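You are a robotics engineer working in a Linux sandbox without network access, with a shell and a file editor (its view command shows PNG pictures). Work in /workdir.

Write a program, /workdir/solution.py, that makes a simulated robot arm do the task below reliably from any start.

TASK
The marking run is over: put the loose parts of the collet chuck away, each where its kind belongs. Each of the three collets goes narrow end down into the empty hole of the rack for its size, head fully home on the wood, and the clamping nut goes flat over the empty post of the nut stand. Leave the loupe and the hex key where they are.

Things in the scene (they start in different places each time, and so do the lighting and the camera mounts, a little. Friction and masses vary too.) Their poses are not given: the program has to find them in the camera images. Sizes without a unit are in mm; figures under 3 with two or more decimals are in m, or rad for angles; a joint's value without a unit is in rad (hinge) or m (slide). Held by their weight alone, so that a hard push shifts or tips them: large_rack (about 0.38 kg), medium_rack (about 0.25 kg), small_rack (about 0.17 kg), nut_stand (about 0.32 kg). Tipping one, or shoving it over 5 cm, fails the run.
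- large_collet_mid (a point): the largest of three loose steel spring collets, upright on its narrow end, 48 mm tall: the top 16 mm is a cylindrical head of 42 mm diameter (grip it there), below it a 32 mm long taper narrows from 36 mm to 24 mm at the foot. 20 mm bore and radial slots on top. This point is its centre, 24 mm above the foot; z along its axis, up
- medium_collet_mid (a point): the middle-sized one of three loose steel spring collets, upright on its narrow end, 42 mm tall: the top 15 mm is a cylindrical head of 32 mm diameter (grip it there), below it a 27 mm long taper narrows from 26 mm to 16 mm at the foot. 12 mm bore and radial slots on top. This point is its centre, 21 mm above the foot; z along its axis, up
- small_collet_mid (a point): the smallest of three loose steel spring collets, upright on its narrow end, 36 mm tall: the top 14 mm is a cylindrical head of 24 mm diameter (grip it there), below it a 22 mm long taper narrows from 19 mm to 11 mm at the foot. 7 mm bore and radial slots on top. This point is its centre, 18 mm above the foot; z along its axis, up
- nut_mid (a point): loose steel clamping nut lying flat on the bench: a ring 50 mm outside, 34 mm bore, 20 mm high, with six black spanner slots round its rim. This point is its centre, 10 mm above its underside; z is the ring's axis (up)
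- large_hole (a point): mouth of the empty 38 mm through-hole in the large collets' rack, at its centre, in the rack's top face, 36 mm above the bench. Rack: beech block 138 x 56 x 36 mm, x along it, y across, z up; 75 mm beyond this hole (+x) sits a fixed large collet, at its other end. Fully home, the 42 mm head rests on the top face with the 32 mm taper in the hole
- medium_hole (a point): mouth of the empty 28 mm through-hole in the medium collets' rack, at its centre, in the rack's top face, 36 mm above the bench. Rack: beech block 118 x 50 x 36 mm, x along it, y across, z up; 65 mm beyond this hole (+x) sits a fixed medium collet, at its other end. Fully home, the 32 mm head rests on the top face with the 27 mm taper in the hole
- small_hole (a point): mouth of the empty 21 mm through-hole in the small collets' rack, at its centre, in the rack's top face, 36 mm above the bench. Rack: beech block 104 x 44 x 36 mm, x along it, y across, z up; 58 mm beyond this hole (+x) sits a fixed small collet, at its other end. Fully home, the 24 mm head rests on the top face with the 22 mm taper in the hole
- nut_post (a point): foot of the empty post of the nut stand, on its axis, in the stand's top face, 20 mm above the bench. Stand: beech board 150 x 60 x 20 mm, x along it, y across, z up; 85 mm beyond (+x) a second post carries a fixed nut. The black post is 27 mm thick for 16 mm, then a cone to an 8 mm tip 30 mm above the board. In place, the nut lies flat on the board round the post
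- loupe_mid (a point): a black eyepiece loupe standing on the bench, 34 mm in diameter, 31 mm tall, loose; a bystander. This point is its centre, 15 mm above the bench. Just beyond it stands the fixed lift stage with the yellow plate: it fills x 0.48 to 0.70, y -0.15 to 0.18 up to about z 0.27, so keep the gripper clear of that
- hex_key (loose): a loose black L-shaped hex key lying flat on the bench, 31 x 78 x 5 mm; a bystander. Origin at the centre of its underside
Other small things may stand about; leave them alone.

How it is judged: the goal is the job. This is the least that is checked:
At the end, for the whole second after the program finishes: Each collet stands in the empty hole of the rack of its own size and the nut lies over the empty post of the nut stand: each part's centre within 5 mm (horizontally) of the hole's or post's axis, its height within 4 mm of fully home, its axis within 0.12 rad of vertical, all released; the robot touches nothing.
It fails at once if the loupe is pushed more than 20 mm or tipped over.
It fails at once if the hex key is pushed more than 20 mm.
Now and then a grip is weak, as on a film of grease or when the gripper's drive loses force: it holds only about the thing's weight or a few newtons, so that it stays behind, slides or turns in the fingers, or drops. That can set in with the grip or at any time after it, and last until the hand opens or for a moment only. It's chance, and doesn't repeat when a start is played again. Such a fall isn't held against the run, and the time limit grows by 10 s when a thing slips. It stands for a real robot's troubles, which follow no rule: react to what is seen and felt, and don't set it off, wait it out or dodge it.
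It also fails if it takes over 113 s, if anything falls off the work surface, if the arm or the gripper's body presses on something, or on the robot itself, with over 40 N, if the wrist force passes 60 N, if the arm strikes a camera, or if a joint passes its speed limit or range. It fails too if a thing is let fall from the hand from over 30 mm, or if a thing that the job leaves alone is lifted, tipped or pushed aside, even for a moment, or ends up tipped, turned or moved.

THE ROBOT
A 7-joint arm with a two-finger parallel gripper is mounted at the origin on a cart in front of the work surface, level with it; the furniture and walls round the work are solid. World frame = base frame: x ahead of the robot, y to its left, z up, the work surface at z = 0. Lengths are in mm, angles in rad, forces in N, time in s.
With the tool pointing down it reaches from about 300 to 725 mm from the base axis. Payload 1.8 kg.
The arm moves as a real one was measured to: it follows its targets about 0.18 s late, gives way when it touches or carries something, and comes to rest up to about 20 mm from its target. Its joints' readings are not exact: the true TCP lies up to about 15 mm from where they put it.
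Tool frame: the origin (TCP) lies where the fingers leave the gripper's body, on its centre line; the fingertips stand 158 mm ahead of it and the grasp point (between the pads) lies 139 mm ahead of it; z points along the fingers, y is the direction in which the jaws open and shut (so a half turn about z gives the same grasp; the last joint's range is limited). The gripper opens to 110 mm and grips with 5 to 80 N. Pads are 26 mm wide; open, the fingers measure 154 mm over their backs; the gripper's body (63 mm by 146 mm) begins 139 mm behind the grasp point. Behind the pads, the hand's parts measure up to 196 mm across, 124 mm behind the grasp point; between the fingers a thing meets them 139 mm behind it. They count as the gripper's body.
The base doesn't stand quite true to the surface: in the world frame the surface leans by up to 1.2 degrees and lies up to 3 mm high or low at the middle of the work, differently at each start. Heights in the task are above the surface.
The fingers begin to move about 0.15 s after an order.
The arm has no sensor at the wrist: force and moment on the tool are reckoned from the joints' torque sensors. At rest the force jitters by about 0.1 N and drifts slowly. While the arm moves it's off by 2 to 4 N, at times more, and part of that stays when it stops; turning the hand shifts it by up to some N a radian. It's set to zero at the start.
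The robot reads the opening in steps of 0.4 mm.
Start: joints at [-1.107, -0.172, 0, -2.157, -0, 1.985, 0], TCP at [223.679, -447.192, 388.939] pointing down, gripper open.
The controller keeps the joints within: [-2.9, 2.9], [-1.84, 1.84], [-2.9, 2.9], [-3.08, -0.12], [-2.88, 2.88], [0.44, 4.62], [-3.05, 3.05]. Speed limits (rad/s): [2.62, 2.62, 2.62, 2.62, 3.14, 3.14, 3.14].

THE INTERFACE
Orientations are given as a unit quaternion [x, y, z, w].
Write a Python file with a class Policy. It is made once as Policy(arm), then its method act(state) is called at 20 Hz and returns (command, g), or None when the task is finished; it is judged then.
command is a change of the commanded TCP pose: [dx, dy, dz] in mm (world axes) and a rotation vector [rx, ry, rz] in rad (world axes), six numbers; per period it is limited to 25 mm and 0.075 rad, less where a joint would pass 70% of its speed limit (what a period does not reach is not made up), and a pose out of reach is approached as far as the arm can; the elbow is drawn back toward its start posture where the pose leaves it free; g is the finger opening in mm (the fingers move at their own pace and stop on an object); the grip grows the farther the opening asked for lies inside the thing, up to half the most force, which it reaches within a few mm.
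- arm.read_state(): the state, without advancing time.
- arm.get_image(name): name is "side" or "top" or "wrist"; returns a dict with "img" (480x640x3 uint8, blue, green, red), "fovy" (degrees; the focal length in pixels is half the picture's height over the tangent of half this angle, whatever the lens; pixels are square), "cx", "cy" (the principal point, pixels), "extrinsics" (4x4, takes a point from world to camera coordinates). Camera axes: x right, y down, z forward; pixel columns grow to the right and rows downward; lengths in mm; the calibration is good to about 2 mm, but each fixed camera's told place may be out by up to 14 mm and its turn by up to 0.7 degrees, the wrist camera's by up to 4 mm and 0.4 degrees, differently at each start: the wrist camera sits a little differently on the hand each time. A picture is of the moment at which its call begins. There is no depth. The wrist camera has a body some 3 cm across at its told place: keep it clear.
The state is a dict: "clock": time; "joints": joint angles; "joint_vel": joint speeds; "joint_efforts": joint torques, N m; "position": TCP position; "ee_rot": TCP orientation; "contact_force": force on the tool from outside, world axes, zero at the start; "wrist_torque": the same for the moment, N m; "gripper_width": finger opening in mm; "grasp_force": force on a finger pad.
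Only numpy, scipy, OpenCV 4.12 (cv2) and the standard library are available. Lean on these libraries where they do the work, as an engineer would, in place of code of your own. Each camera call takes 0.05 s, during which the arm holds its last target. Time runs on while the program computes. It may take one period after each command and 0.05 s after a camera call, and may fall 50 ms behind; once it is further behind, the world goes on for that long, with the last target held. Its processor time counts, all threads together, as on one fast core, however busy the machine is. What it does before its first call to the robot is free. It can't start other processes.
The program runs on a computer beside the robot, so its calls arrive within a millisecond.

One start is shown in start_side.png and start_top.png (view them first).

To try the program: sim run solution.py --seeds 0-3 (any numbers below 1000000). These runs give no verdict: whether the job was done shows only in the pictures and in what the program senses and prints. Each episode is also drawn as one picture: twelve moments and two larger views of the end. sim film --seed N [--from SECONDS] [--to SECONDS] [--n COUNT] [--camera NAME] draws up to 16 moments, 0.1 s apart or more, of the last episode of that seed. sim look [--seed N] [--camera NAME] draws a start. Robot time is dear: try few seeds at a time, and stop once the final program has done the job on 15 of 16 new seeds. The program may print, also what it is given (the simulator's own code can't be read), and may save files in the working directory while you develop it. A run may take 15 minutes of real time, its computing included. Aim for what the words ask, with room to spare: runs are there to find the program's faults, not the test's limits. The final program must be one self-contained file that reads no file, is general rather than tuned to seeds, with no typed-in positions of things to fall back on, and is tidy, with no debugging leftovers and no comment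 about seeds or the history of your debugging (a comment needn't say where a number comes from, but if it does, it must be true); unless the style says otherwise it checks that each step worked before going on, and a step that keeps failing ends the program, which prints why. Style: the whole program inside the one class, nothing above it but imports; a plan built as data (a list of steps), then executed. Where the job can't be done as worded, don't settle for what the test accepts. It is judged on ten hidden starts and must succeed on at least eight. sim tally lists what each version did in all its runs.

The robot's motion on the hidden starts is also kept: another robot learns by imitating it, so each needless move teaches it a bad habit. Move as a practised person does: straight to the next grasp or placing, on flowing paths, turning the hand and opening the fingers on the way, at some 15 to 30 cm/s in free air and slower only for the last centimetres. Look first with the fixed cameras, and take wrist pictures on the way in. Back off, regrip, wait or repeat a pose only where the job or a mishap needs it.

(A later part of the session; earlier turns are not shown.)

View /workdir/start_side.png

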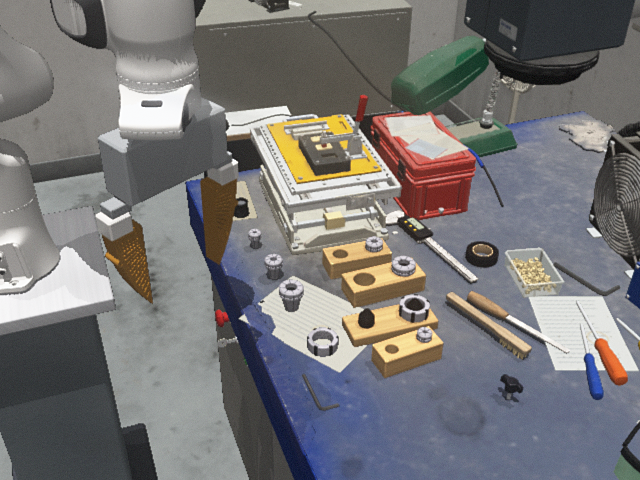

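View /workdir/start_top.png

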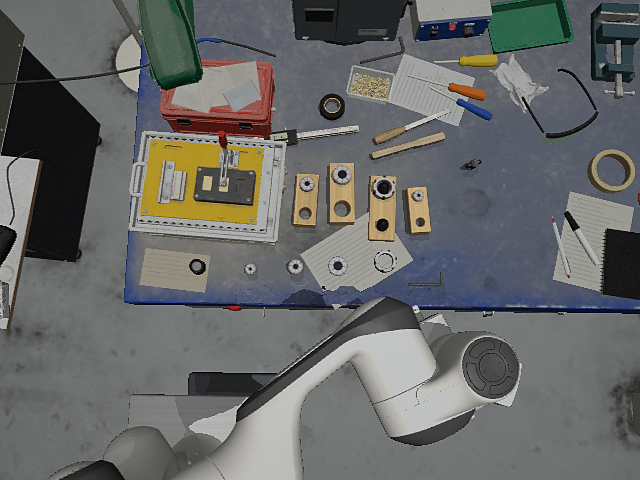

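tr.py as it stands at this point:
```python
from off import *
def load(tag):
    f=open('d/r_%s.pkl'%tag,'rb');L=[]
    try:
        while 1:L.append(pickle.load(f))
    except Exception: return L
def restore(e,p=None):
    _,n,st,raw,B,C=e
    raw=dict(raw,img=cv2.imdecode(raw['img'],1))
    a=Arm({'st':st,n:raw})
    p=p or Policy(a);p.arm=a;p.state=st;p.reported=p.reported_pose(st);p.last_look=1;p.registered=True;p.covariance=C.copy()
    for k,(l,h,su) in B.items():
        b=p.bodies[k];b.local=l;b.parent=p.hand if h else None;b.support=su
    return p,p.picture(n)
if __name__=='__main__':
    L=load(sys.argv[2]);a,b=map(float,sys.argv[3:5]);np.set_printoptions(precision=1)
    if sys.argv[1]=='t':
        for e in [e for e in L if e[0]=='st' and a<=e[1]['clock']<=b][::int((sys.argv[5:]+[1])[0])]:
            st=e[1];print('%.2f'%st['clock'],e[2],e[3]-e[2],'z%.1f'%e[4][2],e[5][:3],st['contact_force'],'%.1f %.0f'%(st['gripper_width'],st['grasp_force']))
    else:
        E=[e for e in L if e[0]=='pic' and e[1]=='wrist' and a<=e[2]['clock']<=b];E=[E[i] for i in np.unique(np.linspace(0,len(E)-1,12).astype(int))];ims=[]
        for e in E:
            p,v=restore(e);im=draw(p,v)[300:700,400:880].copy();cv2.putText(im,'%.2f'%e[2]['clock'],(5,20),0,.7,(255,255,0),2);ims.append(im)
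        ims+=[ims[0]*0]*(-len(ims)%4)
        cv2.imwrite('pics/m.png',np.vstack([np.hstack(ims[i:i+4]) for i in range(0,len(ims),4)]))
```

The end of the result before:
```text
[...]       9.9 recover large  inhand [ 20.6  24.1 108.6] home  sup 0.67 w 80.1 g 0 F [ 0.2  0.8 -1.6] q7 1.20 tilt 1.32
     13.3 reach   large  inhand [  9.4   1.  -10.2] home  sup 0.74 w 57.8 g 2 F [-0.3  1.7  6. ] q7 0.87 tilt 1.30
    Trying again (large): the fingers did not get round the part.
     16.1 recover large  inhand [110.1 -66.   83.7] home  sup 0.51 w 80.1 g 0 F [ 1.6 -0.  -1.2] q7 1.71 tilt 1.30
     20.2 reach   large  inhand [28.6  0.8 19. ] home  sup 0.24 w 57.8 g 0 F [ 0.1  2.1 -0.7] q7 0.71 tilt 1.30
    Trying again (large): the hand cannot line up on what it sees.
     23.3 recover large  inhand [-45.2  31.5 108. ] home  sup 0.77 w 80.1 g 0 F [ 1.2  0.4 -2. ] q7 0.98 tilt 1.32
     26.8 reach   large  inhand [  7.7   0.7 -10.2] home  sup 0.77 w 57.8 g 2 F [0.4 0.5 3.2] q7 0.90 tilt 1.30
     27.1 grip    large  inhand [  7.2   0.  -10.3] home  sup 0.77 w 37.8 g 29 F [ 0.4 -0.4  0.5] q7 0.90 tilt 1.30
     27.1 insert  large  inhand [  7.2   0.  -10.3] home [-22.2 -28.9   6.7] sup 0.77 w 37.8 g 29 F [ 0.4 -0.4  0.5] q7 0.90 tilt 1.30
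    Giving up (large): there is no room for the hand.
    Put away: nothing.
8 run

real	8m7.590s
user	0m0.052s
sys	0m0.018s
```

```bash
cd /workdir; export OPENBLAS_NUM_THREADS=1; cat > g.py <<'E'
from tr import *
a=sys.argv[1:]
for tag,t0,t1 in zip(a[::3],a[1::3],a[2::3]):
    print(tag,' '.join('%.0f>%.1f/%.0f'%(e[6],e[1]['gripper_width'],e[1]['grasp_force']) for e in load(tag) if e[0]=='st' and float(t0)<e[1]['clock']<float(t1)))
E
python3 g.py 3aa67f 7.6 8.5 3aa67f 21.8 22.8 f19bf8 7.5 8.4 4394d8 8 11.3
cat > v.py <<'E'
from tr import *
ims=[]
for a in sys.argv[1:]:
    tag,ts=a.split(':');E=[e for e in load(tag) if e[0]=='pic' and e[1]=='wrist']
    for t in ts.split(','):
        e=min(E,key=lambda e:abs(e[2]['clock']-float(t.strip('w'))));p,v=restore(e)
        im=draw(p,v);im=cv2.resize(im[:800,160:1120],(480,400),interpolation=cv2.INTER_AREA) if 'w' in t else im[300:700,400:880].copy();cv2.putText(im,'%s %.2f'%(tag,e[2]['clock']),(5,20),0,.7,(255,255,0),2);ims.append(im)
ims+=[ims[0]*0]*(-len(ims)%4)
cv2.imwrite('pics/m.png',np.vstack([np.hstack(ims[i:i+4]) for i in range(0,len(ims),4)]))
E
python3 v.py 3aa67f:8.3,23 86e274:15,17.3 9db802:26.2,28 4394d8:22.6w,25.4w,30.8 f19bf8:6.2,8.2,9.9; python3 tr.py t 9db802 11.8 15 3;  python3 tr.py t 9db802 27.3 28.2 2
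```

View /workdir/pics/m.png

```text
3aa67f 42>48.0/0 36>48.0/0 30>48.0/0 24>48.0/0 20>44.2/0 20>38.9/0 20>33.3/0 20>27.6/23 20>25.3/40 20>25.3/40 20>25.3/40 20>28.7/9 20>29.5/6 20>23.1/40 48>22.7/40 48>22.7/40 48>22.7/40
3aa67f 22>40.1/0 16>40.1/0 12>36.3/0 12>31.0/0 12>25.3/0 12>19.7/17 12>16.3/40 12>16.3/40 12>16.3/40 12>16.3/40 12>16.3/40 12>16.3/40 12>16.3/40 12>16.3/40 12>16.3/40 12>16.3/40 12>16.3/40
f19bf8 52>57.8/0 46>57.8/0 40>57.8/0 34>57.8/0 30>54.4/0 30>49.1/0 30>43.5/0 30>37.8/28 30>36.3/40 30>36.3/40 30>36.3/40 30>36.3/40 30>36.3/40 30>38.2/15 30>33.6/37 58>32.1/40 58>32.1/40
4394d8 40>40.1/0 40>40.1/0 40>40.1/0 40>40.1/0 40>40.1/0 40>40.1/0 40>40.1/0 40>40.1/0 34>40.1/0 28>40.1/0 22>40.1/0 16>40.1/0 12>36.3/0 12>31.0/0 12>25.3/0 12>20.0/40 12>20.0/40 12>20.0/40 12>18.9/29 12>19.3/17 12>20.0/15 12>20.0/15 12>20.0/15 12>20.0/15 12>20.0/15 12>20.0/15 12>20.0/15 12>20.0/15 12>20.0/15 12>20.0/15 12>20.0/15 12>20.0/15 12>20.0/15 12>20.0/15 12>20.0/15 12>20.0/15 12>20.0/15 12>20.0/15 12>20.0/15 12>20.0/15 12>20.0/15 12>20.0/15 12>20.0/15 12>20.0/15 12>20.0/15 12>20.0/15 12>20.0/15 12>20.0/15 12>20.0/15 18>20.0/15 24>20.0/15 30>20.0/15 36>20.0/15 36>18.9/22 36>22.3/3 36>27.2/0 36>34.8/0 36>35.5/0
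11.83 [ 561.  -310.8   87.8] [0.2 0.1 2.6] z89.7 [ 1.9  8.  -1.5] [-1.   1.2 -4.4] 38.6 40
12.03 [ 562.8 -310.6   86. ] [2.9 6.8 4.3] z91.0 [ 1.3  7.  -2. ] [ 0.9  2.4 -3.4] 38.6 40
12.23 [ 564.6 -310.5   84.8] [ 4.6  3.2 -1.9] z84.2 [-0.5  5.4 -2.2] [ 0.7  2.7 -3.8] 38.6 40
12.38 [ 565.5 -310.2   80.8] [-1.4 -4.8 -2.4] z79.3 [-0.8  5.9 -1.1] [-0.3  1.6 -2.4] 38.6 40
12.58 [ 566.1 -310.1   78.4] [-3.3 -7.6  0.9] z80.6 [ 0.   7.7 -0.2] [ 0.8  1.5 -3.4] 38.6 40
12.73 [ 566.4 -310.1   75.6] [-2.  -2.3  4.4] z81.4 [ 0.6  8.7 -0.6] [ 0.2  2.6 -1.9] 38.6 40
12.93 [ 566.5 -310.    71.9] [-4.3  5.1  2.4] z76.1 [ 1.3  8.  -0.5] [-1.1  3.1 -2.1] 38.6 40
13.13 [ 566.6 -310.    70.8] [-7.4  8.5  1.1] z73.7 [ 3.1  6.2 -0.5] [-0.9  2.7 -2.4] 38.6 40
13.28 [ 566.7 -309.9   70.7] [-5.9  9.   1.1] z73.6 [ 4.4  4.8 -0.7] [-1.2  3.2 -1.8] 38.6 40
13.48 [ 566.8 -310.1   70.6] [-5.6  9.1  1. ] z73.6 [ 6.  3. -1.] [-1.3  3.1 -2.3] 38.6 40
13.63 [ 566.8 -310.4   70.6] [-5.7  9.2  0.9] z73.5 [ 7.7  1.2 -1.3] [-1.7  2.5 -1.3] 38.6 40
13.83 [ 566.8 -310.6   70.6] [-6.7  7.8  1. ] z73.5 [ 9.1 -0.1 -1.5] [-0.9  2.6 -3. ] 38.6 40
14.03 [ 566.8 -310.6   70.6] [-6.9  7.9  1. ] z73.6 [10.9 -1.9 -1.8] [-0.7  2.5 -2.4] 38.6 40
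14.18 [ 566.9 -310.4   70.6] [-7.1  7.7  1.1] z73.7 [12.2 -3.3 -2. ] [-0.7  2.9 -2.9] 38.6 40
14.38 [ 566.9 -310.4   70.6] [-7.1  8.6  0.9] z73.6 [14.  -5.1 -2.3] [ 0.3  2.6 -3. ] 38.6 40
14.53 [ 566.9 -310.7   70.6] [-6.7  9.6  0.8] z73.6 [14.  -6.9 -2.5] [-0.1  2.8 -3.1] 38.6 40
14.73 [ 566.9 -310.5   70.6] [-7.9  7.   1. ] z73.7 [14.  -8.2 -2.8] [ 0.5  1.6 -2.8] 38.6 40
14.93 [ 566.9 -310.4   70.6] [-8.4  5.9  0.8] z73.7 [ 14. -10.  -3.] [-0.1  1.3 -2.1] 38.6 40
27.31 [ 427.2 -299.1   16.3] [ 0.2 -1.6 19.5] z34.9 [ 8.2 -1.4 -4. ] [ 1.8  1.2 -1.4] 66.2 0
27.46 [ 427.4 -299.    11.4] [ 1.4 -0.6 15.6] z25.8 [ 8.  -1.4 -4. ] [2.2 0.7 0.2] 66.2 0
27.56 [ 427.7 -298.9    8.4] [ 1.3  0.3 12.7] z19.8 [ 7.7 -1.4 -4. ] [-0.4  1.5 -0.8] 66.2 0
27.71 [ 428.  -298.9    7. ] [1.2 0.1 8.6] z14.5 [ 7.4 -1.5 -4. ] [-0.5  0.7 -0.5] 66.2 0
27.81 [ 428.2 -298.8    6.9] [ 0.3 -0.9  7.9] z13.7 [ 7.3 -1.4 -4. ] [-2.6  0.9 -0.4] 66.2 0
27.91 [ 428.4 -298.7    6.9] [-0.2 -1.4  7.9] z13.7 [ 7.2 -1.1 -4. ] [-2.3  0.8 -0.2] 66.2 0
28.06 [ 428.4 -298.6    6.9] [ 0.4 -0.7  7.9] z13.8 [ 7.2 -1.  -4. ] [-1.6 -0.1 -0.3] 66.2 0
28.16 [ 428.3 -298.6   10.7] [ 0.9 -0.1  4. ] z13.8 [ 7.1 -1.  -4. ] [-1.9  0.3 -0.8] 66.2 0
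```

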